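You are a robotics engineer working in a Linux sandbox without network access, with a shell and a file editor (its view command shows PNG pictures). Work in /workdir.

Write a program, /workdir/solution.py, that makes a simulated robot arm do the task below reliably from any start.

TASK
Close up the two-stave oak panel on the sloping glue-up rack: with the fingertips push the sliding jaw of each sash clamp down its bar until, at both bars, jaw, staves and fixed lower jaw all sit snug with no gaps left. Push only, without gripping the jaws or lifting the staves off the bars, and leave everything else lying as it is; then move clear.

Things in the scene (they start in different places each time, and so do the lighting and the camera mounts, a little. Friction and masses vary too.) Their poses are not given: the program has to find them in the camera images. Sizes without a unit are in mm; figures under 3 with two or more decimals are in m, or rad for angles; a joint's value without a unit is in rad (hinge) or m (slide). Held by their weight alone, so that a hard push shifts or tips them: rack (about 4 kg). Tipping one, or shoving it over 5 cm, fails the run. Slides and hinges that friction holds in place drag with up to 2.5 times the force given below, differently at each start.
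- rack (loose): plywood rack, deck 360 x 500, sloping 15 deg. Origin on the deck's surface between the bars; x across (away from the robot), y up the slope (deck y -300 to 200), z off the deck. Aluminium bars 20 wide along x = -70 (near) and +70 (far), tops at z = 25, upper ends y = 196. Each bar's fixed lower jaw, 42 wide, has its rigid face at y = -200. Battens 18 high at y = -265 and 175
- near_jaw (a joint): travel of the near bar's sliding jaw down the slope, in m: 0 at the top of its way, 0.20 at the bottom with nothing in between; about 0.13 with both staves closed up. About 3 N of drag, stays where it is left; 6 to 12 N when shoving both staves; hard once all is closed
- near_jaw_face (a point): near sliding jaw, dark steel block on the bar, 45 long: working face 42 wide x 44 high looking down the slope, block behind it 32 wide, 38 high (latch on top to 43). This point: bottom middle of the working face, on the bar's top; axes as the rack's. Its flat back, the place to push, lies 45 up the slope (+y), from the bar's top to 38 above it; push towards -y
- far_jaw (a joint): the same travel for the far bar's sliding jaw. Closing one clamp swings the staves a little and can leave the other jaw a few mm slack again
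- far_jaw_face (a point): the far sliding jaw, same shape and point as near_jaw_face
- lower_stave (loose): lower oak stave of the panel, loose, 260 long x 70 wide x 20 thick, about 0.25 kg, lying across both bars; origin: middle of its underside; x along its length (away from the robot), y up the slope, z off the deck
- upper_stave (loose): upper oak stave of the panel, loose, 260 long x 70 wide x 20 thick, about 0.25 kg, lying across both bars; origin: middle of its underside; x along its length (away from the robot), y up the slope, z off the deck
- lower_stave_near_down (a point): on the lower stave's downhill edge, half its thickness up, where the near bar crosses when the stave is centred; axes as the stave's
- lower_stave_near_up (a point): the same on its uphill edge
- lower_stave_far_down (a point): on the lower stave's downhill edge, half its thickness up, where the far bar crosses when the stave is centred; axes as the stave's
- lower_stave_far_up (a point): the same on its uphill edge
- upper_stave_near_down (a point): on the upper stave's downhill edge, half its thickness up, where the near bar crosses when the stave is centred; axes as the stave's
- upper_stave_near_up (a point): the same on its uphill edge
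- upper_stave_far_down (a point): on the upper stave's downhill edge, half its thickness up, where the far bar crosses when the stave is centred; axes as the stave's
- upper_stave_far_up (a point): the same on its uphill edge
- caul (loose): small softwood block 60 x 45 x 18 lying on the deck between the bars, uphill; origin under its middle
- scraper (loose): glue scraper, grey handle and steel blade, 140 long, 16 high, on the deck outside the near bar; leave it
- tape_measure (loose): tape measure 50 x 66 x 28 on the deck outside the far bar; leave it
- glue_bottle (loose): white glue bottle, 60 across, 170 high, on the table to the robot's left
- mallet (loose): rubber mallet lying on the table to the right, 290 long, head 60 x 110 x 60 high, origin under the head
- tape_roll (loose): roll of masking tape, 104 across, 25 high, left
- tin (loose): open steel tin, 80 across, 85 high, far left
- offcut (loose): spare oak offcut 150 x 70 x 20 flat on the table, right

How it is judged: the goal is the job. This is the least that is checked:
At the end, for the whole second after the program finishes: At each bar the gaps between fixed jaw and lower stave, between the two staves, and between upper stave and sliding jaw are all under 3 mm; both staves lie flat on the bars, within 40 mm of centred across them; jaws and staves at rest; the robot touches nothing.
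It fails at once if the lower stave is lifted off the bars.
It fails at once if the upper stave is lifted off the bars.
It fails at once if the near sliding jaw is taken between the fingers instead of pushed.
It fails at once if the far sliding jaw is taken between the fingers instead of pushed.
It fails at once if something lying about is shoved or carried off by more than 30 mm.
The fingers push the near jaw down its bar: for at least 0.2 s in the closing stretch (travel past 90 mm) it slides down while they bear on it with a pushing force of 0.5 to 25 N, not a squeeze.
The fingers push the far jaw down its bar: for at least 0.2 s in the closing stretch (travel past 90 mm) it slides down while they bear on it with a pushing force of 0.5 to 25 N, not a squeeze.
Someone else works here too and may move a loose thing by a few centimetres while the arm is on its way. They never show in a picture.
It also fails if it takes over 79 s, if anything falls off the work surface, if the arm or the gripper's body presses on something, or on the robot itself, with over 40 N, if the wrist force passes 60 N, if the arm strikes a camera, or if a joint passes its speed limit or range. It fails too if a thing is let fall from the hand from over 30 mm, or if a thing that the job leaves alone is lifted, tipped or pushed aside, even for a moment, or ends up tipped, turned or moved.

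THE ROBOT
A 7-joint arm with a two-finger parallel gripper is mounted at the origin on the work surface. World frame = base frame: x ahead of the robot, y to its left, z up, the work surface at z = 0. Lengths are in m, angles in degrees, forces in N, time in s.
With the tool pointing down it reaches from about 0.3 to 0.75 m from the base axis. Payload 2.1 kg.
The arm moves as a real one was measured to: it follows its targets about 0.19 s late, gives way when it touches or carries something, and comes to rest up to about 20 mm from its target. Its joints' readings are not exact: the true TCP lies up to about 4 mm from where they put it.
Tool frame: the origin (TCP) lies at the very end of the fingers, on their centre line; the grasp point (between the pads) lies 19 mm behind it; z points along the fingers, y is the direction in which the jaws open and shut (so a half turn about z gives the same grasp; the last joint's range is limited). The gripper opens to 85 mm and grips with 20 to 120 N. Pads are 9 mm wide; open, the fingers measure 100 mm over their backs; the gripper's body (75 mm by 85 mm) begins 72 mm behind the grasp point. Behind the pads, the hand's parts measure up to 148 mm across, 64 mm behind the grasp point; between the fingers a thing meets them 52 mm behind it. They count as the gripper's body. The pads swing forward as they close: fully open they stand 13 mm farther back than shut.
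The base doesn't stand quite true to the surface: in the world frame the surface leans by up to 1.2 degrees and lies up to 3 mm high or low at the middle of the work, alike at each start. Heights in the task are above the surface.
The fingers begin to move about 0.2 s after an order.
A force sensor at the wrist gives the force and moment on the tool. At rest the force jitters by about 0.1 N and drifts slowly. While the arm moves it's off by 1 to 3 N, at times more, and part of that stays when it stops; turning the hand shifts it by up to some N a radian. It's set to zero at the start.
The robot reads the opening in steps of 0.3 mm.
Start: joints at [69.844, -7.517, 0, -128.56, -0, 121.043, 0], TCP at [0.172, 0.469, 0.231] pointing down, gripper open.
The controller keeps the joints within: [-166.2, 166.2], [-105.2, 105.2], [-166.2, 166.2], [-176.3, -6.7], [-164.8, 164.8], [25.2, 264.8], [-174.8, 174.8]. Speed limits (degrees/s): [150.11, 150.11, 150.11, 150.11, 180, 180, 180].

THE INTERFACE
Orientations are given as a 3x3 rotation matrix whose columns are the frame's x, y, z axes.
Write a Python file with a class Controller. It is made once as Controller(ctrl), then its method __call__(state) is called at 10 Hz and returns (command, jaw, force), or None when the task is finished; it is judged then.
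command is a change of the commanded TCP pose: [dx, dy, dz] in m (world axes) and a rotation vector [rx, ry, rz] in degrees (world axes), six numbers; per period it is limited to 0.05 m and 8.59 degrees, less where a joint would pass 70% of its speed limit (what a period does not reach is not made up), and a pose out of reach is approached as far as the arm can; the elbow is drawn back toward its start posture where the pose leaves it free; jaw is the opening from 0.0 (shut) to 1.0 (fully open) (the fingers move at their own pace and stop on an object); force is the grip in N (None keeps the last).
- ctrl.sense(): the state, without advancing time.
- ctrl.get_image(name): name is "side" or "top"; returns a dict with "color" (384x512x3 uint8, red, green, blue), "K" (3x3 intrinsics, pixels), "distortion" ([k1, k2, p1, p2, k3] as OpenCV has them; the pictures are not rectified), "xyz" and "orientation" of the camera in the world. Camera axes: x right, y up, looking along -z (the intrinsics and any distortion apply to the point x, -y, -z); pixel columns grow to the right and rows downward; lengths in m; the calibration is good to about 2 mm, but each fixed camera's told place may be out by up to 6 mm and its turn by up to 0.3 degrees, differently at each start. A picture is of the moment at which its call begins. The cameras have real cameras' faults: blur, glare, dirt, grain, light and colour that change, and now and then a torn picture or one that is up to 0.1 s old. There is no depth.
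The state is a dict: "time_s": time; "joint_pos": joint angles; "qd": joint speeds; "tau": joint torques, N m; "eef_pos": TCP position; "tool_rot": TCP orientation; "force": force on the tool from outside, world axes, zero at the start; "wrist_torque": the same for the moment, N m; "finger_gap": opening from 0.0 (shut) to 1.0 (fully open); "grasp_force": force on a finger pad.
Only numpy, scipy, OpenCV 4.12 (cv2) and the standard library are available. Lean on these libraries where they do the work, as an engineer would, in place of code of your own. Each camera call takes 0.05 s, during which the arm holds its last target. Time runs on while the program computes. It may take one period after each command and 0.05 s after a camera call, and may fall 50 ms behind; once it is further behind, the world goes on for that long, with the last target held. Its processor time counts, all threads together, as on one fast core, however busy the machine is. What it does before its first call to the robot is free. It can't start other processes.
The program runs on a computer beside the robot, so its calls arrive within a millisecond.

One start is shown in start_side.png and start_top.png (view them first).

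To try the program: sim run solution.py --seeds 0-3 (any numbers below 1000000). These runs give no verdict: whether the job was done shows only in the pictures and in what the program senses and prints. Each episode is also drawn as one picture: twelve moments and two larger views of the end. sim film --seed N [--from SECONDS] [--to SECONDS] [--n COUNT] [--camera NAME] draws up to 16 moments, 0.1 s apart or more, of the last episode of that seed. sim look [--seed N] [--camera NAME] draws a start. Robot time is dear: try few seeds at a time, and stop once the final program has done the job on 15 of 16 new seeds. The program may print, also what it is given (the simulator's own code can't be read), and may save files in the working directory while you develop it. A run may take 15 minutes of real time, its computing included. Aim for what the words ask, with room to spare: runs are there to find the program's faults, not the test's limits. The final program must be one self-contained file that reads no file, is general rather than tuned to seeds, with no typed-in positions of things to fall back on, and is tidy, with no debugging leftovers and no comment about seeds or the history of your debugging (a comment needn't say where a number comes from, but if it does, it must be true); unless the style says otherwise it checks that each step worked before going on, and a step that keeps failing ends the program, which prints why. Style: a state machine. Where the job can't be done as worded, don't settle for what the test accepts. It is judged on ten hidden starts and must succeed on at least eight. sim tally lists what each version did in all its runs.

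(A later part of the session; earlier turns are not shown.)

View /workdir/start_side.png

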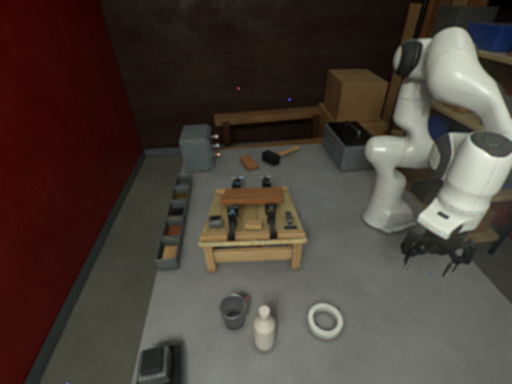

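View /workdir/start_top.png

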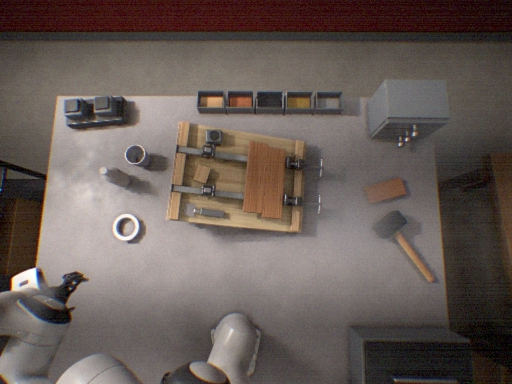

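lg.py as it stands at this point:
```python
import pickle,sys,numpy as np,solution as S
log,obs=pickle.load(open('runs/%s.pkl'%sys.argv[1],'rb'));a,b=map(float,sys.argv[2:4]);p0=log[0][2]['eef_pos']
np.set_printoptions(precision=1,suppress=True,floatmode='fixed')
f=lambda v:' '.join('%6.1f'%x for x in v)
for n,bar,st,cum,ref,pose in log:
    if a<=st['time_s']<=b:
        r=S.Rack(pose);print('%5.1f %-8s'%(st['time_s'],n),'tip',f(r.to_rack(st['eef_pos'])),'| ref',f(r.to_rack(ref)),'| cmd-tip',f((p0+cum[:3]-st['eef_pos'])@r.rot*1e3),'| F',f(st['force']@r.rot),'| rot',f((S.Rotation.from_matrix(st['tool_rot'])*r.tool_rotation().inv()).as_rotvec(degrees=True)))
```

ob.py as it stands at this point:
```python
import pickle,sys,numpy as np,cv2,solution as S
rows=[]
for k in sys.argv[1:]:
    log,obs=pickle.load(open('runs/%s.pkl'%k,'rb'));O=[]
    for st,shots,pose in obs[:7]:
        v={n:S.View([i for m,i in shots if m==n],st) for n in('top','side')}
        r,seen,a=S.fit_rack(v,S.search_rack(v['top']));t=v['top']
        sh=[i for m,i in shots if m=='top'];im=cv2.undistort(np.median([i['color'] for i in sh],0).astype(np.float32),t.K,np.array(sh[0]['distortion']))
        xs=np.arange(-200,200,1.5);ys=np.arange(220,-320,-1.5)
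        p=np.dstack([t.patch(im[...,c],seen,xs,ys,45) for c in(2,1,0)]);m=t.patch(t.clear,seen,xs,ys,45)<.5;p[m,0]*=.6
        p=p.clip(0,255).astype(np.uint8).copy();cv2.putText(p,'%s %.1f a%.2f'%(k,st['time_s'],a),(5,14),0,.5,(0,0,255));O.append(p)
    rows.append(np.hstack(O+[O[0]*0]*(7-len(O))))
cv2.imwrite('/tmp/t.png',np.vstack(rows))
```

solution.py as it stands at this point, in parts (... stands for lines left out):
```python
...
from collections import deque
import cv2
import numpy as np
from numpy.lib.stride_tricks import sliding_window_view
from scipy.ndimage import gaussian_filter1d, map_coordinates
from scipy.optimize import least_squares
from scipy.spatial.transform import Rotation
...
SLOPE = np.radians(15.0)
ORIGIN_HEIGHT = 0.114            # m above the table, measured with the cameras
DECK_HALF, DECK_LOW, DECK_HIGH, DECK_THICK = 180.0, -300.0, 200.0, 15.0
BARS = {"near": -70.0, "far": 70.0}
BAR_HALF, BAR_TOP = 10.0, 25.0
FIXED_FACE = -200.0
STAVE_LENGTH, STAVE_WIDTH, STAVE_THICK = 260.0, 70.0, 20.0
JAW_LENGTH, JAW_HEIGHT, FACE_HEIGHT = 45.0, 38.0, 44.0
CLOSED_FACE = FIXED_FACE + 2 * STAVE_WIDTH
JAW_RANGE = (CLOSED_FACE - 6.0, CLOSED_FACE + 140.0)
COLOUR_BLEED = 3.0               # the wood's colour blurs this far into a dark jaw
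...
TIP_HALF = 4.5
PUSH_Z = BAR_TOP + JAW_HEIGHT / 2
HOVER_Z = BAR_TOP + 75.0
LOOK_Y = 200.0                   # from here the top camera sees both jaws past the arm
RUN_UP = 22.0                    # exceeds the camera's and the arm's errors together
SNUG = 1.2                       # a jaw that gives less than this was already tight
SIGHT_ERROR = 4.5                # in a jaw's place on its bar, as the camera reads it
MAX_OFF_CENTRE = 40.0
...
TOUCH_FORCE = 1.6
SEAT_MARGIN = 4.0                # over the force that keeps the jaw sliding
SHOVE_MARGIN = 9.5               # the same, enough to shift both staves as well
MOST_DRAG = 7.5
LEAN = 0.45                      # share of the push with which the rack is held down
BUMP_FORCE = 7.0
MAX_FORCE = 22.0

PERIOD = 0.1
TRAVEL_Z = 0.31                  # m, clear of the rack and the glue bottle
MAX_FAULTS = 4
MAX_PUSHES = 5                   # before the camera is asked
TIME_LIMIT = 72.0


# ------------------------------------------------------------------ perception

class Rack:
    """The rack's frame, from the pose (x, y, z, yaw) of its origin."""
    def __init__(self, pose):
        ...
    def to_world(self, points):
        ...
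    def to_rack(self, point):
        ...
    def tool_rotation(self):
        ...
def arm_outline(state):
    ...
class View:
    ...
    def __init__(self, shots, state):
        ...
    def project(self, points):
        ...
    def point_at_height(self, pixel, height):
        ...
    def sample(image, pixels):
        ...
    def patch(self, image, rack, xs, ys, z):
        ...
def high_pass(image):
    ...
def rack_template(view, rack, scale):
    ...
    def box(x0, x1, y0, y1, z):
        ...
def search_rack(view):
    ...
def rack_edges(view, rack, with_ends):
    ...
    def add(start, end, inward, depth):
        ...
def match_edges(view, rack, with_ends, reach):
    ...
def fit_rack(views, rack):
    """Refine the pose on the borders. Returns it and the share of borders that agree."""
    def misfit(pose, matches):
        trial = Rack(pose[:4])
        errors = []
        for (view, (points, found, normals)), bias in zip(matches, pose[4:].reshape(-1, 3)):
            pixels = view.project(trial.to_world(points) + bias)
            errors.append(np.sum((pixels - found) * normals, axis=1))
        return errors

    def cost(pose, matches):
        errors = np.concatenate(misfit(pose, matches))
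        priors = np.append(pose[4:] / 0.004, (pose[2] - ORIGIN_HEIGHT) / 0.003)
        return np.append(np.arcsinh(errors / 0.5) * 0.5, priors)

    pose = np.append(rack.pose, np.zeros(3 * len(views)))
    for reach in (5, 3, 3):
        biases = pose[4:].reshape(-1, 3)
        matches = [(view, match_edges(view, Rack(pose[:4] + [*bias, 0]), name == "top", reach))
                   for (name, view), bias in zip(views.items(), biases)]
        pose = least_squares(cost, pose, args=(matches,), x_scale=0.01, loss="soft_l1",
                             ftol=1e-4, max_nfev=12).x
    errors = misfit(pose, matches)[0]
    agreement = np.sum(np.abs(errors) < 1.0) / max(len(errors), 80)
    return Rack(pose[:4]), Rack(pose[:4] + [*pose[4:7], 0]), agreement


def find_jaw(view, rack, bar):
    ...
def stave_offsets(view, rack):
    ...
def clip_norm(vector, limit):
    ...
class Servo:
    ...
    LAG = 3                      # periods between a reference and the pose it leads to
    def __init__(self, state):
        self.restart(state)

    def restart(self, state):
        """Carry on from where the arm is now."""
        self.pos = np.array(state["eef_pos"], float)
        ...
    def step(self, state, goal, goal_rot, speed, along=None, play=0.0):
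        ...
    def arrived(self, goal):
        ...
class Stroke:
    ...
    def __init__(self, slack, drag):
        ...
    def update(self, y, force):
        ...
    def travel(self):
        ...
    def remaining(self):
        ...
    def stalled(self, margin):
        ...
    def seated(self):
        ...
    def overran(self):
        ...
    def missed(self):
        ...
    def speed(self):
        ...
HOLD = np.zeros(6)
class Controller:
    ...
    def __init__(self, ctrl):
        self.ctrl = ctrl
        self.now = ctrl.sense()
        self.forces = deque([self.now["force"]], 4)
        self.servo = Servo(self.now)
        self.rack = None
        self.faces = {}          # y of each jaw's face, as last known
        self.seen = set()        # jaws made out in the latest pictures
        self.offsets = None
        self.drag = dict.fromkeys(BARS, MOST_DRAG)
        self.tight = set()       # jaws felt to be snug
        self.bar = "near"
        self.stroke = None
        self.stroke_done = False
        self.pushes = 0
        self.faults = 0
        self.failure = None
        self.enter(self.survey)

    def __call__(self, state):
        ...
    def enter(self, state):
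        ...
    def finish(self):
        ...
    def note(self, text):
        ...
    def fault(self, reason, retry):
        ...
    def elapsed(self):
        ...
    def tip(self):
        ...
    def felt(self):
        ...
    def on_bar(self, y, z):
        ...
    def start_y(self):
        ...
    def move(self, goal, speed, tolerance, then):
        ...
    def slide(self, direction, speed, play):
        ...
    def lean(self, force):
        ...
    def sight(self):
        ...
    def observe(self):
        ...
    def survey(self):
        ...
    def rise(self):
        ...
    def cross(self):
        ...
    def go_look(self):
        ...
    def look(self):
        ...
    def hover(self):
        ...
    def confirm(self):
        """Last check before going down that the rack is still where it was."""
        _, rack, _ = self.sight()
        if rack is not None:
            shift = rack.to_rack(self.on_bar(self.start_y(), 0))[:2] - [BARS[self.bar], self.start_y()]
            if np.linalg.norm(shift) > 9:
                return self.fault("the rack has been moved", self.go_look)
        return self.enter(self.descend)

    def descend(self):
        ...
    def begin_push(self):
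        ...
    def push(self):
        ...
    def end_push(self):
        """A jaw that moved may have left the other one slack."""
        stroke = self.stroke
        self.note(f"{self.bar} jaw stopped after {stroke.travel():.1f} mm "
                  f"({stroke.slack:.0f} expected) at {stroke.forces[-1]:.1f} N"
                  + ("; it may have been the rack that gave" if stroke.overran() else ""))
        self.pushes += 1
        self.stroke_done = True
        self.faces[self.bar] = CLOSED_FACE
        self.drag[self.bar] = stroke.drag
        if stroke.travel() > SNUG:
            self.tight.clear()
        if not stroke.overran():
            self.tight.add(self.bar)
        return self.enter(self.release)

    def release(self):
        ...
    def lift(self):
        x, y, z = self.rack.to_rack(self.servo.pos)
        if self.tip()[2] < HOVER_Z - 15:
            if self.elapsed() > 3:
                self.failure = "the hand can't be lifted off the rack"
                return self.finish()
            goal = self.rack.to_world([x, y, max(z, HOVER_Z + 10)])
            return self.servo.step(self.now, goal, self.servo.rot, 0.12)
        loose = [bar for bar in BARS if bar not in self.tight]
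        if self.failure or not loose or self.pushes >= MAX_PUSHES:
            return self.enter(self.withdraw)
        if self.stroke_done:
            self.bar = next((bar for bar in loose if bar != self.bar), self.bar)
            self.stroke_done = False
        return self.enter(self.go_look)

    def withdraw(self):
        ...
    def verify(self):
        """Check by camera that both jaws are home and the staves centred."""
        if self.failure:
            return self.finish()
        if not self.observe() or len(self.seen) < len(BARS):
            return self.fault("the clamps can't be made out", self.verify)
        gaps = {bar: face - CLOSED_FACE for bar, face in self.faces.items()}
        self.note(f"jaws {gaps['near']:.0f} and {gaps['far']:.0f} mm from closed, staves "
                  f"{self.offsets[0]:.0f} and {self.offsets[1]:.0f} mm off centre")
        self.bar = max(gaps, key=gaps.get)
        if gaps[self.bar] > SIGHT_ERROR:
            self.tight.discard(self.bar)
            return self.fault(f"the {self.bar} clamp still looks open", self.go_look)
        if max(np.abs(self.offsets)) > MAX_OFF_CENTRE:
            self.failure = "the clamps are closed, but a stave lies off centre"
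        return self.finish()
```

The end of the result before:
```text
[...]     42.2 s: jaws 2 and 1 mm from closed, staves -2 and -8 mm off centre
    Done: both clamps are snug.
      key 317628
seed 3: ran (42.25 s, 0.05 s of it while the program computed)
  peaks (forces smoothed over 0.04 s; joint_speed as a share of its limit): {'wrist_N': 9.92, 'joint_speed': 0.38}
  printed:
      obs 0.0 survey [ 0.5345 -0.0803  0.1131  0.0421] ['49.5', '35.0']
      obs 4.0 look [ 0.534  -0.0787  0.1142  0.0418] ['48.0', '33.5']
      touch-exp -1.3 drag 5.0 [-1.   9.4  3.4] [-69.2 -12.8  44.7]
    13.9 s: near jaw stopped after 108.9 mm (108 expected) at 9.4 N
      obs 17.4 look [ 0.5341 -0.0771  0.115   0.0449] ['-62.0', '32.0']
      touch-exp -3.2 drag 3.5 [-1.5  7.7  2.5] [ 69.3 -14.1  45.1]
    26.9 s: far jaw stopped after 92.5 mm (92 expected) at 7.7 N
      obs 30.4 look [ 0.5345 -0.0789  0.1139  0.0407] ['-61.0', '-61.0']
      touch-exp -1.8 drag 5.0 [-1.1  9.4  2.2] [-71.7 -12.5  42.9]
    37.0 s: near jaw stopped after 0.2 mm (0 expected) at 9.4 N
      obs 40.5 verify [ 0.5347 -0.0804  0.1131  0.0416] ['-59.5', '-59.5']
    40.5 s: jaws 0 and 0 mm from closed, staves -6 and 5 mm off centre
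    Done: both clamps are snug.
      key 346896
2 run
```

```bash
cd /workdir; for s in 20 29 38; do sim run dev.py --seeds $s | grep -v "confirm" & done; wait
```

```text
seed 29: ran (41.8 s)
  peaks (forces smoothed over 0.04 s; joint_speed as a share of its limit): {'wrist_N': 10.77, 'joint_speed': 0.31}
  printed:
      obs 0.0 survey [ 0.5312 -0.0311  0.1134 -0.1391] ['31.5', '48.0']
      obs 3.9 look [ 0.5315 -0.0304  0.1135 -0.14  ] ['30.5', '47.0']
      touch-exp -4.7 drag 5.1 [-0.2  9.8  3.2] [-69.  -11.4  42.2]
    13.4 s: near jaw stopped after 86.8 mm (90 expected) at 9.8 N
      obs 16.9 look [ 0.5311 -0.0297  0.1141 -0.1382] ['-59.5', '46.0']
      touch-exp -5.1 drag 3.6 [-0.6  7.9  2.6] [ 71.4 -12.8  42.2]
    26.8 s: far jaw stopped after 103.2 mm (106 expected) at 7.9 N
      obs 30.2 look [ 0.5314 -0.0306  0.1135 -0.139 ] ['-58.0', '-57.0']
      touch-exp -2.4 drag 5.1 [-1.9  9.3  3.9] [-69.8 -11.1  44.4]
    36.5 s: near jaw stopped after 0.2 mm (2 expected) at 9.3 N
      obs 40.1 verify [ 0.5315 -0.0312  0.113  -0.138 ] ['-57.5', '-56.5']
    40.1 s: jaws 2 and 4 mm from closed, staves -9 and -10 mm off centre
    Done: both clamps are snug.
      key 343419
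seed 29 drawn, picture: /workdir/pics/film_50_29.png
1 run
seed 20: ran (41.86 s, 0.06 s of it while the program computed)
  peaks (forces smoothed over 0.04 s; joint_speed as a share of its limit): {'wrist_N': 10.29, 'joint_speed': 0.37}
  printed:
      obs 0.0 survey [ 0.547  -0.0388  0.1149  0.014 ] ['48.5', '40.0']
      obs 3.9 look [ 0.5477 -0.0414  0.1143  0.0169] ['52.5', '42.5']
      touch-exp -2.2 drag 4.9 [-0.1  9.4  3.1] [-71.1  -9.   44.7]
    13.7 s: near jaw stopped after 108.9 mm (112 expected) at 9.4 N
      obs 17.1 look [ 0.5478 -0.0402  0.1143  0.0164] ['-59.0', '42.5']
      touch-exp -4.2 drag 3.3 [-0.3  7.8  2.6] [ 69.2 -11.1  44.5]
    27.0 s: far jaw stopped after 98.8 mm (102 expected) at 7.8 N
      obs 30.4 look [ 0.5479 -0.0404  0.1144  0.0176] ['-58.5', '-59.5']
      touch-exp -0.8 drag 4.9 [-1.5  9.3  3.5] [-70.2  -9.9  43.7]
    36.6 s: near jaw stopped after 0.2 mm (2 expected) at 9.3 N
      obs 40.2 verify [ 0.5476 -0.0401  0.1147  0.0118] ['-59.0', '-59.5']
    40.2 s: jaws 1 and 0 mm from closed, staves -3 and 3 mm off centre
    Done: both clamps are snug.
      key 318791
seed 20 drawn, picture: /workdir/pics/film_52_20.png
1 run
seed 38: ran (43.33 s, 0.12 s of it while the program computed)
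  peaks (forces smoothed over 0.04 s; joint_speed as a share of its limit): {'wrist_N': 7.62, 'joint_speed': 0.38}
  printed:
      obs 0.0 survey [ 0.555  -0.072   0.1168  0.0783] ['59.0', '50.0']
      obs 4.1 look [ 0.5545 -0.0709  0.1171  0.0788] ['58.5', '49.0']
      touch-exp -7.8 drag 2.6 [-0.9  6.7  2.2] [-69.9 -18.6  44.8]
    14.5 s: near jaw stopped after 118.8 mm (118 expected) at 6.7 N
      obs 17.8 look [ 0.5548 -0.07    0.1183  0.0793] ['-61.5', '48.0']
      touch-exp -5.7 drag 2.5 [-1.4  6.7  2. ] [ 69.  -20.   45.1]
    28.2 s: far jaw stopped after 111.8 mm (108 expected) at 6.7 N
      obs 31.6 look [ 0.5547 -0.0716  0.1171  0.0772] ['-60.5', '-60.5']
      touch-exp -7.4 drag 2.6 [-1.1  6.7  1.8] [-72.7 -18.1  42.7]
    38.0 s: near jaw stopped after 0.2 mm (0 expected) at 6.7 N
      obs 41.6 verify [ 0.5552 -0.071   0.1186  0.0755] ['-61.5', '-61.0']
    41.6 s: jaws -2 and -1 mm from closed, staves 7 and -3 mm off centre
    Done: both clamps are snug.
      key 318009
seed 38 drawn, picture: /workdir/pics/film_51_38.png
1 run
```

```bash
cd /workdir; for s in 28 39; do sim run dev.py --seeds $s | grep -v "confirm" & done; wait; python3 lg.py 318791 9.5 14.2 | cut -c1-40,92-125; python3 ob.py 318791 334776 323244
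```

View /workdir/pics/film_52_20.png

View /tmp/t.png

```text
seed 39: ran (42.5 s)
  peaks (forces smoothed over 0.04 s; joint_speed as a share of its limit): {'wrist_N': 11.38, 'joint_speed': 0.32}
  printed:
      obs 0.0 survey [ 0.5597 -0.0245  0.1154 -0.1224] ['33.5', '25.5']
      obs 3.9 look [ 0.5598 -0.0246  0.1156 -0.1223] ['35.0', '25.5']
      touch-exp -3.6 drag 5.8 [-0.6  9.9  3.1] [-68.2 -12.7  42.2]
    13.6 s: near jaw stopped after 93.6 mm (95 expected) at 9.9 N
      obs 17.1 look [ 0.5597 -0.0241  0.1152 -0.1231] ['-62.5', '24.5']
      touch-exp -2.5 drag 4.8 [0.2 8.9 3.4] [ 72.2 -12.8  42.1]
    27.1 s: far jaw stopped after 84.4 mm (84 expected) at 8.9 N
      obs 30.7 look [ 0.5596 -0.0247  0.1153 -0.1214] ['-62.0', '-60.0']
      touch-exp -1.7 drag 5.8 [-2.2 10.   4.4] [-69.6 -12.5  44.1]
    37.1 s: near jaw stopped after 0.4 mm (0 expected) at 10.0 N
      obs 40.8 verify [ 0.5596 -0.0246  0.1155 -0.122 ] ['-61.5', '-60.0']
    40.8 s: jaws -2 and 0 mm from closed, staves 2 and 7 mm off centre
    Done: both clamps are snug.
      key 323244
seed 39 drawn, picture: /workdir/pics/film_54_39.png
1 run
seed 28: ran (43.85 s, 0.05 s of it while the program computed)
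  peaks (forces smoothed over 0.04 s; joint_speed as a share of its limit): {'wrist_N': 10.66, 'joint_speed': 0.41}
  printed:
      obs 0.0 survey [ 0.5713  0.0442  0.1167 -0.283 ] ['62.5', '29.5']
      obs 3.9 look [ 0.5719  0.0441  0.1158 -0.2819] ['63.0', '30.0']
      touch-exp -8.1 drag 5.9 [-0.4 10.   3.1] [-71.2 -16.6  45.1]
    14.3 s: near jaw stopped after 121.0 mm (123 expected) at 10.0 N
      obs 17.9 look [ 0.5718  0.0434  0.1169 -0.2797] ['-61.5', '29.5']
      touch-exp -8.5 drag 4.6 [-0.1  8.6  2.8] [ 69.2 -16.8  44.6]
    27.9 s: far jaw stopped after 87.3 mm (90 expected) at 8.6 N
      obs 31.4 look [ 0.5718  0.044   0.116  -0.2805] ['-61.5', '-59.5']
      touch-exp -5.5 drag 5.9 [-0.7 10.   2.8] [-69.6 -16.3  43.1]
    38.4 s: near jaw stopped after 0.3 mm (0 expected) at 10.0 N
      obs 42.1 verify [ 0.5718  0.0443  0.1159 -0.2808] ['-62.5', '-60.0']
    42.1 s: jaws -2 and 0 mm from closed, staves -8 and -2 mm off centre
    Done: both clamps are snug.
      key 309695
seed 28 drawn, picture: /workdir/pics/film_53_28.png
1 run
  9.5 push     tip  -70.2   85.2   44.3   -4.0 | F   -0.9    5.4    1.5 | 
  9.6 push     tip  -70.2   81.9   44.3   -4.4 | F   -0.3    5.2    1.2 | 
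  9.7 push     tip  -70.3   78.8   44.3   -4.6 | F   -0.2    5.2    1.6 | 
  9.8 push     tip  -70.3   75.7   44.3   -4.8 | F   -0.6    5.1    1.7 | 
  9.9 push     tip  -70.3   72.4   44.3   -4.9 | F   -0.4    5.2    2.1 | 
 10.0 push     tip  -70.3   69.1   44.3   -5.1 | F   -0.4    5.3    2.0 | 
 10.1 push     tip  -70.4   65.7   44.3   -5.2 | F   -0.2    4.9    1.9 | 
 10.2 push     tip  -70.4   62.2   44.3   -5.5 | F   -0.2    5.3    1.5 | 
 10.3 push     tip  -70.4   58.8   44.4   -5.5 | F   -0.4    4.8    2.3 | 
 10.4 push     tip  -70.5   55.5   44.4   -5.3 | F   -0.6    5.1    3.0 | 
 10.5 push     tip  -70.5   52.1   44.4   -5.3 | F   -0.5    4.8    2.5 | 
 10.6 push     tip  -70.5   48.7   44.4   -5.2 | F   -0.3    5.2    2.5 | 
 10.7 push     tip  -70.5   45.3   44.5   -5.3 | F   -0.4    5.5    2.4 | 
 10.8 push     tip  -70.6   41.9   44.5   -5.2 | F   -1.0    5.3    2.8 | 
 10.9 push     tip  -70.6   38.5   44.5   -5.2 | F   -0.8    5.4    2.5 | 
 11.0 push     tip  -70.6   35.0   44.5   -5.2 | F   -0.2    5.0    2.6 | 
 11.1 push     tip  -70.7   31.6   44.5   -5.1 | F   -1.1    4.6    2.5 | 
 11.2 push     tip  -70.7   28.2   44.6   -4.9 | F   -0.5    5.5    3.0 | 
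 11.3 push     tip  -70.7   24.8   44.6   -4.9 | F   -0.7    5.5    2.6 | 
 11.4 push     tip  -70.8   21.3   44.6   -4.8 | F   -0.3    4.5    2.7 | 
 11.5 push     tip  -70.8   17.9   44.6   -4.8 | F    0.0    5.1    2.3 | 
 11.6 push     tip  -70.8   14.5   44.6   -4.8 | F   -0.2    5.4    2.5 | 
 11.7 push     tip  -70.9   11.0   44.6   -4.8 | F    0.1    5.0    2.6 | 
 11.8 push     tip  -70.9    7.6   44.7   -4.8 | F   -0.4    5.5    2.4 | 
 11.9 push     tip  -70.9    4.6   44.7   -4.7 | F   -0.2    5.2    2.8 | 
 12.0 push     tip  -70.9    2.8   44.7   -4.5 | F   -0.3    4.8    2.8 | 
 12.1 push     tip  -70.9    1.8   44.7   -4.4 | F   -0.3    4.8    2.8 | 
 12.2 push     tip  -71.0    1.1   44.7   -4.3 | F   -0.3    4.9    2.5 | 
 12.3 push     tip  -71.0    0.3   44.7   -4.1 | F   -0.2    4.7    2.7 | 
 12.4 push     tip  -71.0   -0.6   44.7   -4.0 | F   -0.3    5.0    2.6 | 
 12.5 push     tip  -71.0   -1.7   44.7   -4.2 | F   -0.3    5.0    1.9 | 
 12.6 push     tip  -71.0   -2.8   44.7   -4.2 | F   -0.1    5.1    2.2 | 
 12.7 push     tip  -71.0   -3.9   44.7   -4.2 | F    0.2    5.0    2.3 | 
 12.8 push     tip  -71.0   -5.0   44.7   -4.2 | F    0.0    5.1    2.5 | 
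 12.9 push     tip  -71.0   -6.1   44.7   -4.1 | F   -0.0    4.8    2.6 | 
 13.0 push     tip  -71.1   -7.2   44.7   -4.0 | F   -0.1    5.2    2.5 | 
 13.1 push     tip  -71.1   -8.3   44.7   -3.9 | F   -0.2    5.4    2.8 | 
 13.2 push     tip  -71.1   -8.8   44.7   -3.6 | F   -0.4    5.1    3.4 | 
 13.3 push     tip  -71.1   -8.9   44.7   -3.5 | F   -0.3    6.3    3.5 | 
 13.4 push     tip  -71.1   -9.0   44.7   -3.7 | F   -0.4    7.8    3.0 | 
 13.5 push     tip  -71.1   -9.0   44.7   -4.0 | F   -0.2    8.3    2.9 | 
 13.6 push     tip  -71.1   -9.0   44.7   -4.3 | F   -0.5    8.7    2.9 | 
 13.7 push     tip  -71.1   -9.0   44.7   -4.3 | F   -0.4    9.5    3.1 | 
 13.8 release  tip  -71.1   -9.1   44.7   -4.3 | F   -0.5    9.8    3.3 | 
 13.9 release  tip  -71.1   -9.0   44.7   -4.3 | F   -0.6    9.3    3.4 | 
 14.0 release  tip  -71.1   -8.9   44.7   -4.2 | F   -0.8    6.8    3.3 | 
 14.1 release  tip  -71.0   -8.8   44.7   -4.2 | F   -0.9    4.4    3.1 | 
 14.2 release  tip  -71.0   -8.6   44.6   -4.1 | F   -0.3    1.4    1.5 | 
Traceback (most recent call last):
  File "/workdir/ob.py", line 4, in <module>
    log,obs=pickle.load(open('runs/%s.pkl'%k,'rb'));O=[]
                        ~~~~^^^^^^^^^^^^^^^^^^^^^^
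FileNotFoundError: [Errno 2] No such file or directory: 'runs/334776.pkl'
```

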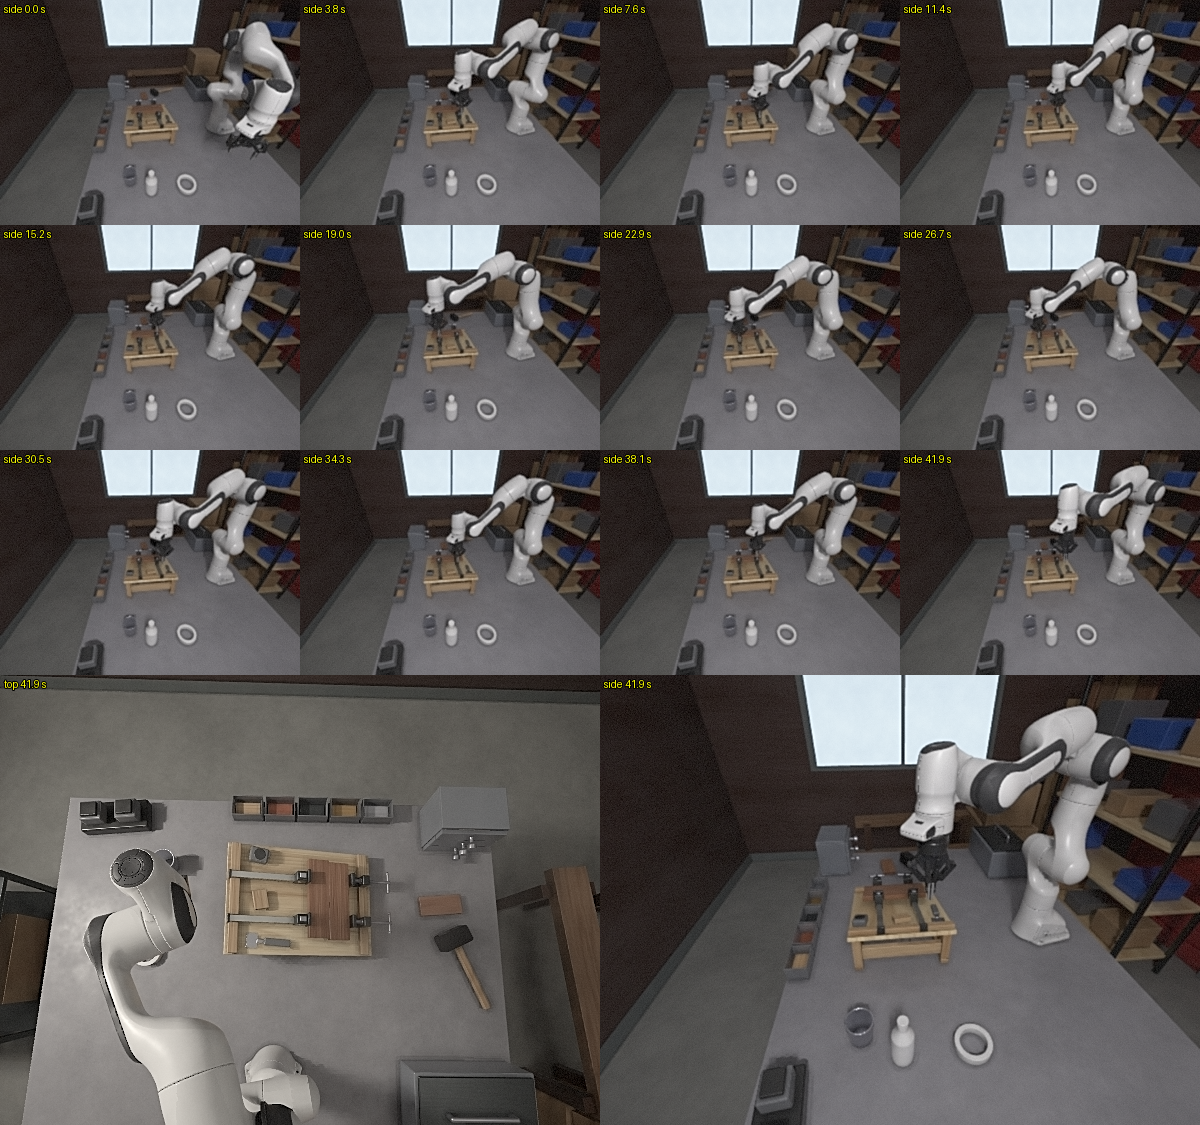

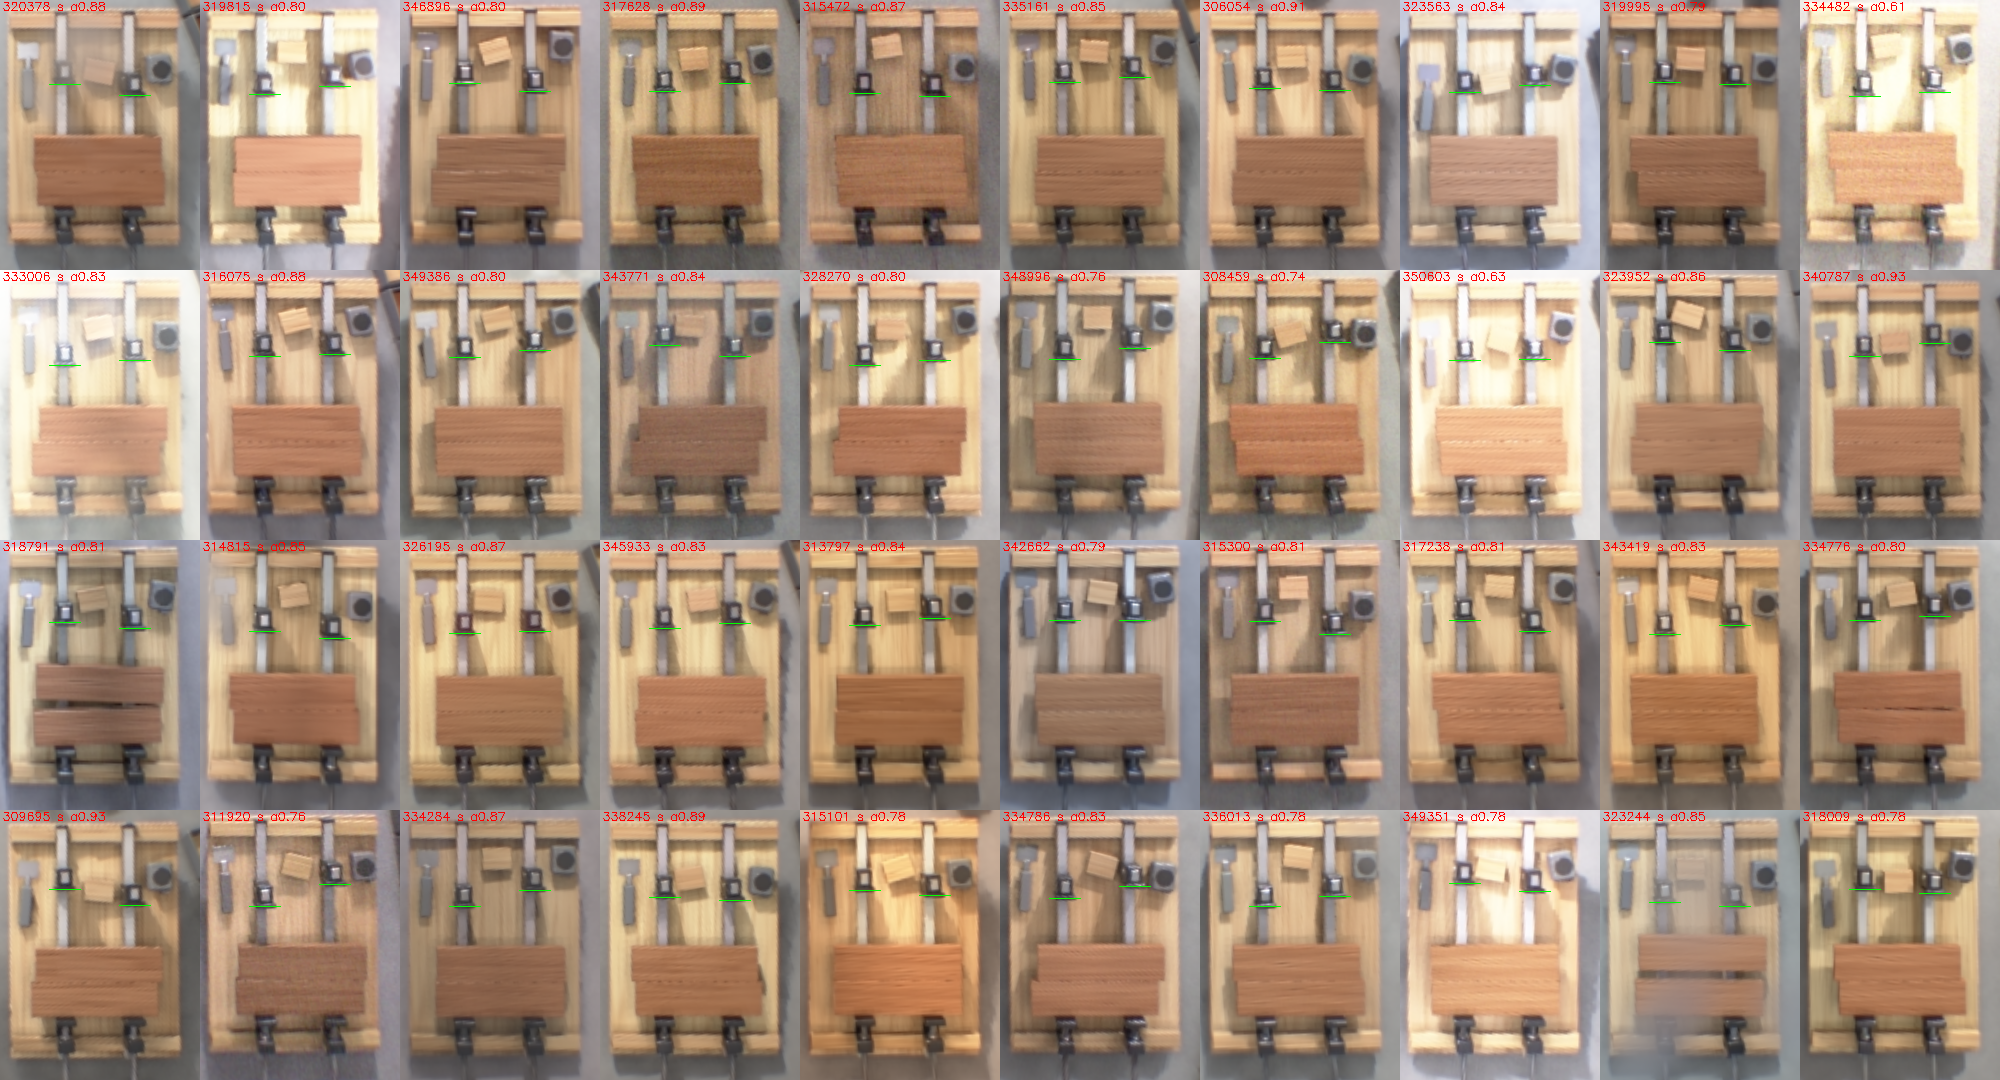

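```bash
cd /workdir; sed -i 's/for st,shots,pose in obs\[:7\]:/for st,shots,pose in [obs[i] for i in (0,1,2,3,4,5,-1)]:/' ob.py; python3 ob.py 318791 323244 343419 318009 309695
```

View /tmp/t.png

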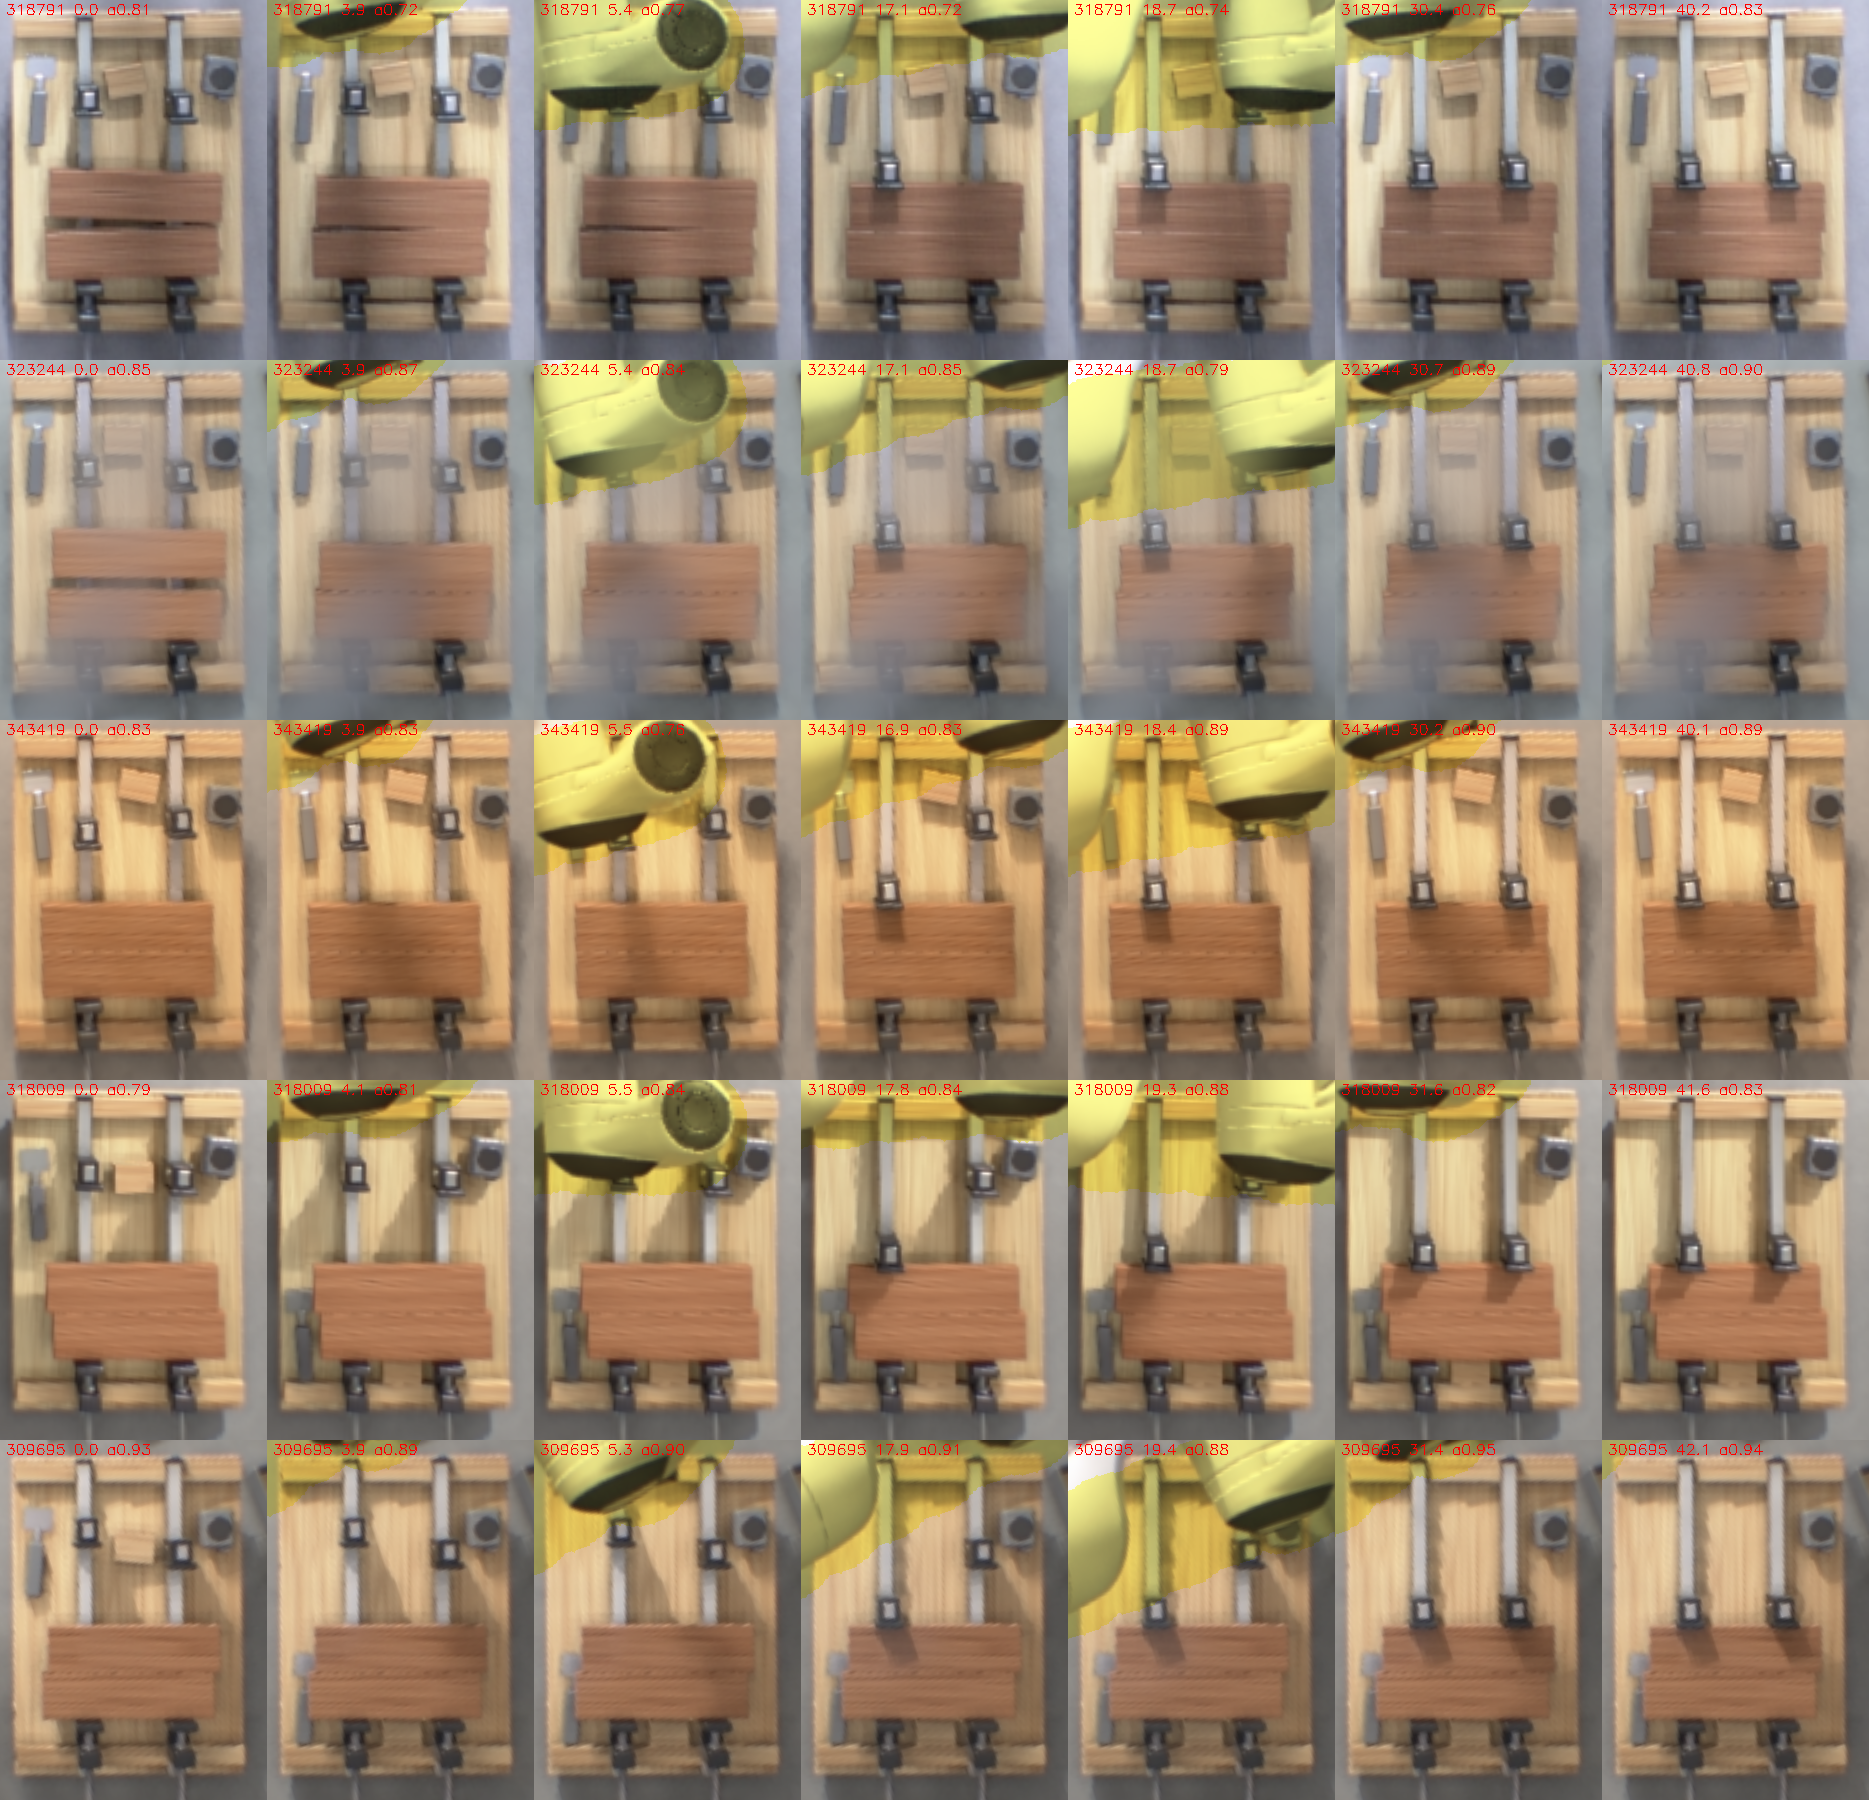

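```bash
cd /workdir; cat > idle.py <<'E'
import numpy as np, cv2
class Controller:
    def __init__(s,c): s.c=c; s.L=[]; s.t=0
    def __call__(s,st):
        if st['time_s']>=s.t:
            s.t+=0.75; s.L.append(cv2.resize(s.c.get_image('top')['color'][90:260,140:340,::-1],None,fx=2,fy=2))
        if len(s.L)==5:
            cv2.imwrite('/workdir/idle.png',np.hstack(s.L)); return None
        return np.zeros(6),1.0,None
E
sim run idle.py --seeds 38 | head -2
cat > st.py <<'E'
import pickle,glob,numpy as np,solution as S,itertools,sys
for f in sorted(glob.glob('runs/*.pkl')):
    log,obs=pickle.load(open(f,'rb'));out=[]
    for n,g in itertools.groupby(enumerate(log),lambda l:l[1][0]):
        if n!='push':continue
        I=[i for i,_ in g];r=S.Rack(log[I[0]][5]);b=np.mean([log[i][2]['force'] for i in range(I[0]-4,I[0])],0)
        F=np.array([(log[i][2]['force']-b)@r.rot[:,1] for i in I]);m=np.minimum(F[1:],F[:-1]);k=np.argmax(m>1.6)
        out.append('free %.1f/%.1f first %s'%(m[:k-1].max(),F[5:k-1].mean(),F[k:k+4].round(1)))
    print(f[5:11],*out,sep=' | ')
E
python3 st.py
```

View /workdir/idle.png

```text
seed 38: ran (4.35 s)
  peaks (forces smoothed over 0.04 s; joint_speed as a share of its limit): {'wrist_N': 0.03, 'joint_speed': 0.0}
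309695 | free 0.2/0.0 first [1.9 2.9 3.4 5. ] | free 0.2/0.1 first [1.8 2.5 3.2 4.3] | free 0.4/0.2 first [1.9 2.5 3.5 3.8]
317628 | free 1.5/0.3 first [2.2 3.2 3.9 5.2] | free 0.8/-0.2 first [2.2 3.  3.8 4.9] | free 0.2/0.0 first [2.8 3.5 4.7 5.2]
318009 | free 0.1/-0.0 first [2.1 2.9 3.1 2.8] | free 0.5/0.2 first [1.9 2.6 3.2 3. ] | free 0.2/0.1 first [2.2 3.  4.2 4.6]
318791 | free 0.4/0.3 first [2.1 3.1 3.8 4.9] | free 0.2/-0.0 first [1.6 2.1 3.1 3.7] | free 0.5/0.3 first [6.3 3.7 4.4 4.9]
319815 | free 0.4/0.3 first [1.7 2.4 3.2 4. ] | free 0.3/0.3 first [1.8 2.6 3.3 4.9] | free 0.4/0.3 first [3.5 4.1 4.8 5.4]
320378 | free 0.4/0.1 first [3.6 2.2 2.9 4.2] | free 0.8/0.6 first [1.6 2.4 3.1 3. ] | free 0.2/0.0 first [2.1 2.5 3.5 4. ]
323244 | free 0.3/0.3 first [1.9 2.4 3.5 5.1] | free 0.2/-0.1 first [3.  1.6 2.2 3.2] | free 0.4/0.1 first [2.8 3.2 4.5 5.3]
343419 | free 0.2/-0.0 first [2.  2.2 2.9 4.4] | free 0.5/0.3 first [1.7 2.7 3.6 4. ] | free 0.2/-0.1 first [5.1 3.1 4.3 4.8]
346896 | free 0.1/0.0 first [2.  2.6 3.8 5.4] | free 0.5/0.3 first [1.8 2.5 3.2 3.5] | free 0.4/0.3 first [2.7 3.4 4.5 5. ]
```

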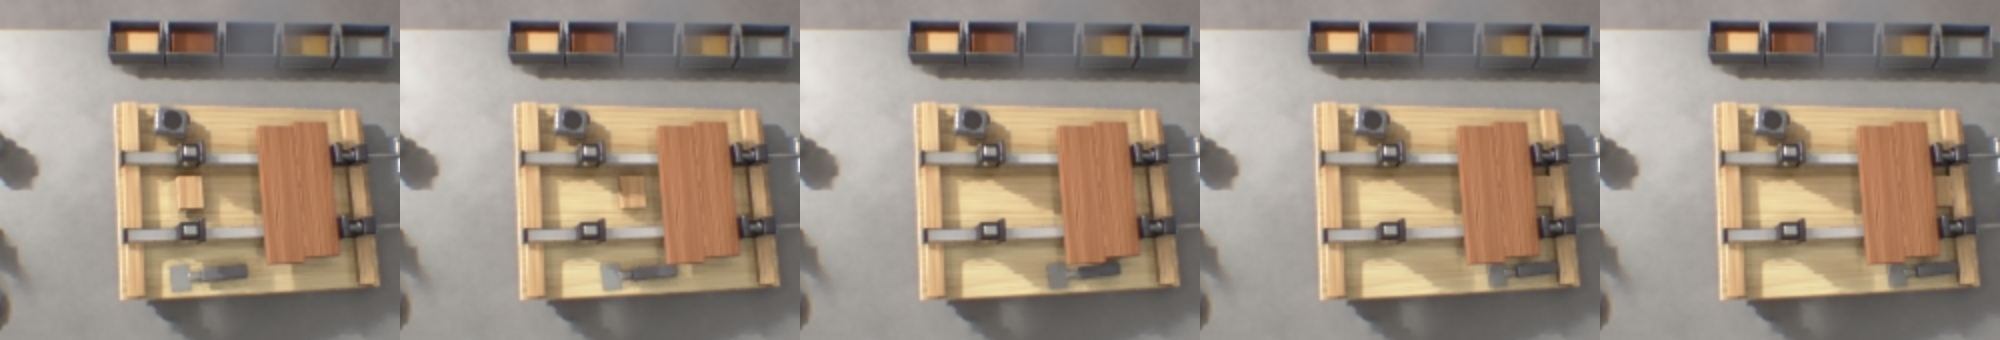

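```bash
cd /workdir; cat > /tmp/edit.py <<'E'
s=open('solution.py').read()
def rep(a,b):
    global s
    assert s.count(a)==1,a
    s=s.replace(a,b)
rep('''        self.bar = max(gaps, key=gaps.get)
        if gaps[self.bar] > SIGHT_ERROR:
            self.tight.discard(self.bar)
            return self.fault(f"the {self.bar} clamp still looks open", self.go_look)
''','''        for bar, gap in gaps.items():
            if gap > SIGHT_ERROR and bar not in self.redone:
                self.bar = bar
                self.redone.add(bar)
                self.tight.discard(bar)
                return self.fault(f"the {bar} clamp still looks open", self.go_look)
            if gap > 1.5 * SIGHT_ERROR:
                self.failure = f"the {bar} clamp stays {gap:.0f} mm open"
''')
rep('''        self.bar = "near"
''','''        self.redone = set()      # jaws pushed again because they looked open
        self.bar = "near"
''')
rep('"the clamps are closed, but a stave lies off centre"','"a stave lies too far off centre"')
rep('TIME_LIMIT = 72.0','TIME_LIMIT = 71.0                # s, leaves time to move clear')
rep('''        self.restart(state)

    def restart(self, state):
        """Carry on from where the arm is now."""
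''','')
rep('''    """Refine the pose on the borders. Returns it and the share of borders that agree."""''','''    """Refine the pose on the borders, allowing each camera a small error of its own.

    Returns the rack, the rack as the first view has it, and the share of that view's
    borders that agree.
    """''')
rep('''            shift = rack.to_rack(self.on_bar(self.start_y(), 0))[:2] - [BARS[self.bar], self.start_y()]
            if np.linalg.norm(shift) > 9:
''','''            spot = [BARS[self.bar], self.start_y(), 0]
            if np.linalg.norm((rack.to_world(spot) - self.rack.to_world(spot))[:2]) > 0.009:
''')
rep('''        if not stroke.overran():
            self.tight.add(self.bar)
''','''        if stroke.overran():
            self.tight.discard(self.bar)
        else:
            self.tight.add(self.bar)
''')
rep('''        x, y, z = self.rack.to_rack(self.servo.pos)
        if self.tip()[2] <''','''        """Rise off the bar, then go on to a jaw that is not yet known to be snug."""
        x, y, z = self.rack.to_rack(self.servo.pos)
        if self.tip()[2] <''')
open('solution.py','w').write(s)
E
python3 /tmp/edit.py; cat solution.py devtail.py > dev.py
mk(){ cat dev.py > $1; cat >> $1 <<E
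_D=Controller
class Controller(_D):
    n=0
    def look(s):
        r=super().look();s.n+=1
        if s.n==1: s.rack=Rack(s.rack.pose+$2)
        return r
    def confirm(s):
        if s.n==1 and $3: return s.enter(s.descend)
        return super().confirm()
E
}
mk i1.py "[0.025,0.02,0,0]" False; mk i2.py "[0.033,0,0,0]" True; mk i3.py "[0,-0.035,0,0]" True
(sim run i1.py --seeds 40 >/tmp/1 & sim run i2.py --seeds 41 >/tmp/2 & sim run i3.py --seeds 42 >/tmp/3 & wait); cat /tmp/[123] | grep -v "touch-exp"
```

```text
seed 40: ran (45.68 s, 0.28 s of it while the program computed)
  peaks (forces smoothed over 0.04 s; joint_speed as a share of its limit): {'wrist_N': 9.67, 'joint_speed': 0.38}
  printed:
      obs 0.0 survey [ 0.5624 -0.0025  0.1145 -0.2717] ['58.0', '59.5']
      obs 4.0 look [ 0.5629 -0.0015  0.1143 -0.2719] ['57.5', '59.5']
      obs 5.4 confirm [ 0.5631 -0.0009  0.1144 -0.2753] ['55.5', '58.5']
    5.4 s: the rack has been moved
      obs 6.8 look [ 0.5628 -0.0015  0.1143 -0.271 ] ['57.0', '58.5']
      obs 8.9 confirm [ 0.5633 -0.001   0.1146 -0.2762] ['None', '58.0']
    17.1 s: near jaw stopped after 114.0 mm (117 expected) at 9.2 N
      obs 20.6 look [ 5.630e-01 -3.000e-04  1.157e-01 -2.702e-01] ['-62.5', '56.5']
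      obs 22.0 confirm [ 0.5629  0.      0.1155 -0.2702] ['-62.5', 'None']
    30.7 s: far jaw stopped after 115.1 mm (116 expected) at 8.1 N
      obs 34.1 look [ 0.5627 -0.0014  0.1139 -0.2707] ['-60.5', '-60.0']
      obs 36.1 confirm [ 0.5628 -0.0021  0.1137 -0.2691] ['None', 'None']
    40.3 s: near jaw stopped after 0.3 mm (0 expected) at 8.6 N
      obs 43.9 verify [ 0.5624 -0.0024  0.114  -0.2688] ['-59.5', '-59.0']
    43.9 s: jaws 0 and 1 mm from closed, staves 5 and 2 mm off centre
    Done: both clamps are snug.
      key 326156
seed 40 drawn, picture: /workdir/pics/film_58_40.png
1 run
seed 41: ran (51.76 s, 0.16 s of it while the program computed)
  peaks (forces smoothed over 0.04 s; joint_speed as a share of its limit): {'wrist_N': 9.78, 'joint_speed': 0.39}
  printed:
      obs 0.0 survey [0.5788 0.02   0.1167 0.1952] ['29.0', '45.0']
      obs 3.8 look [0.578  0.0212 0.12   0.1962] ['28.0', '43.0']
    9.7 s: the fingers missed the near jaw
      obs 12.3 look [0.5775 0.0224 0.1202 0.1961] ['26.5', '42.0']
      obs 13.9 confirm [0.5774 0.0219 0.1202 0.1981] ['None', 'None']
    22.0 s: near jaw stopped after 86.9 mm (86 expected) at 7.6 N
      obs 25.4 look [0.5779 0.0223 0.1201 0.1939] ['-64.5', '42.5']
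      obs 27.0 confirm [0.5775 0.0227 0.1203 0.1951] ['-66.0', 'None']
    36.3 s: far jaw stopped after 102.8 mm (102 expected) at 9.1 N
      obs 40.2 look [0.5787 0.0209 0.1183 0.1963] ['-62.5', '-62.0']
      obs 42.2 confirm [0.5789 0.0201 0.1173 0.1932] ['None', 'None']
    46.5 s: near jaw stopped after 0.3 mm (0 expected) at 7.6 N
      obs 50.1 verify [0.5794 0.0194 0.1165 0.1951] ['-61.0', '-61.0']
    50.1 s: jaws -1 and -1 mm from closed, staves 7 and -4 mm off centre
    Done: both clamps are snug.
      key 313934
seed 41 drawn, picture: /workdir/pics/film_57_41.png
1 run
seed 42: ran (46.71 s, 0.21 s of it while the program computed)
  peaks (forces smoothed over 0.04 s; joint_speed as a share of its limit): {'wrist_N': 14.0, 'joint_speed': 0.39}
  printed:
      obs 0.0 survey [ 0.5765 -0.0455  0.1147  0.116 ] ['34.0', '32.5']
      obs 4.0 look [ 0.5753 -0.0438  0.1163  0.1156] ['31.5', '30.5']
    7.0 s: bumped on the way down to the near bar
      obs 9.2 look [ 0.5754 -0.0441  0.116   0.1143] ['31.0', '31.0']
      obs 10.7 confirm [ 0.5754 -0.0447  0.115   0.1217] ['None', 'None']
    17.9 s: near jaw stopped after 88.4 mm (91 expected) at 8.0 N
      obs 21.4 look [ 0.5754 -0.043   0.116   0.116 ] ['-62.0', '29.5']
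      obs 22.9 confirm [ 0.5746 -0.0432  0.1157  0.1217] ['-62.0', 'None']
    31.2 s: far jaw stopped after 90.3 mm (90 expected) at 9.4 N
      obs 34.9 look [ 0.5761 -0.0445  0.1157  0.114 ] ['-61.0', '-60.0']
      obs 37.3 confirm [ 0.5767 -0.0459  0.1143  0.1164] ['None', 'None']
    41.4 s: near jaw stopped after 0.4 mm (0 expected) at 8.2 N
      obs 45.0 verify [ 0.5764 -0.0452  0.115   0.1132] ['-60.0', '-59.5']
    45.0 s: jaws 0 and 0 mm from closed, staves -9 and -9 mm off centre
    Done: both clamps are snug.
      key 317093
seed 42 drawn, picture: /workdir/pics/film_56_42.png
1 run
```

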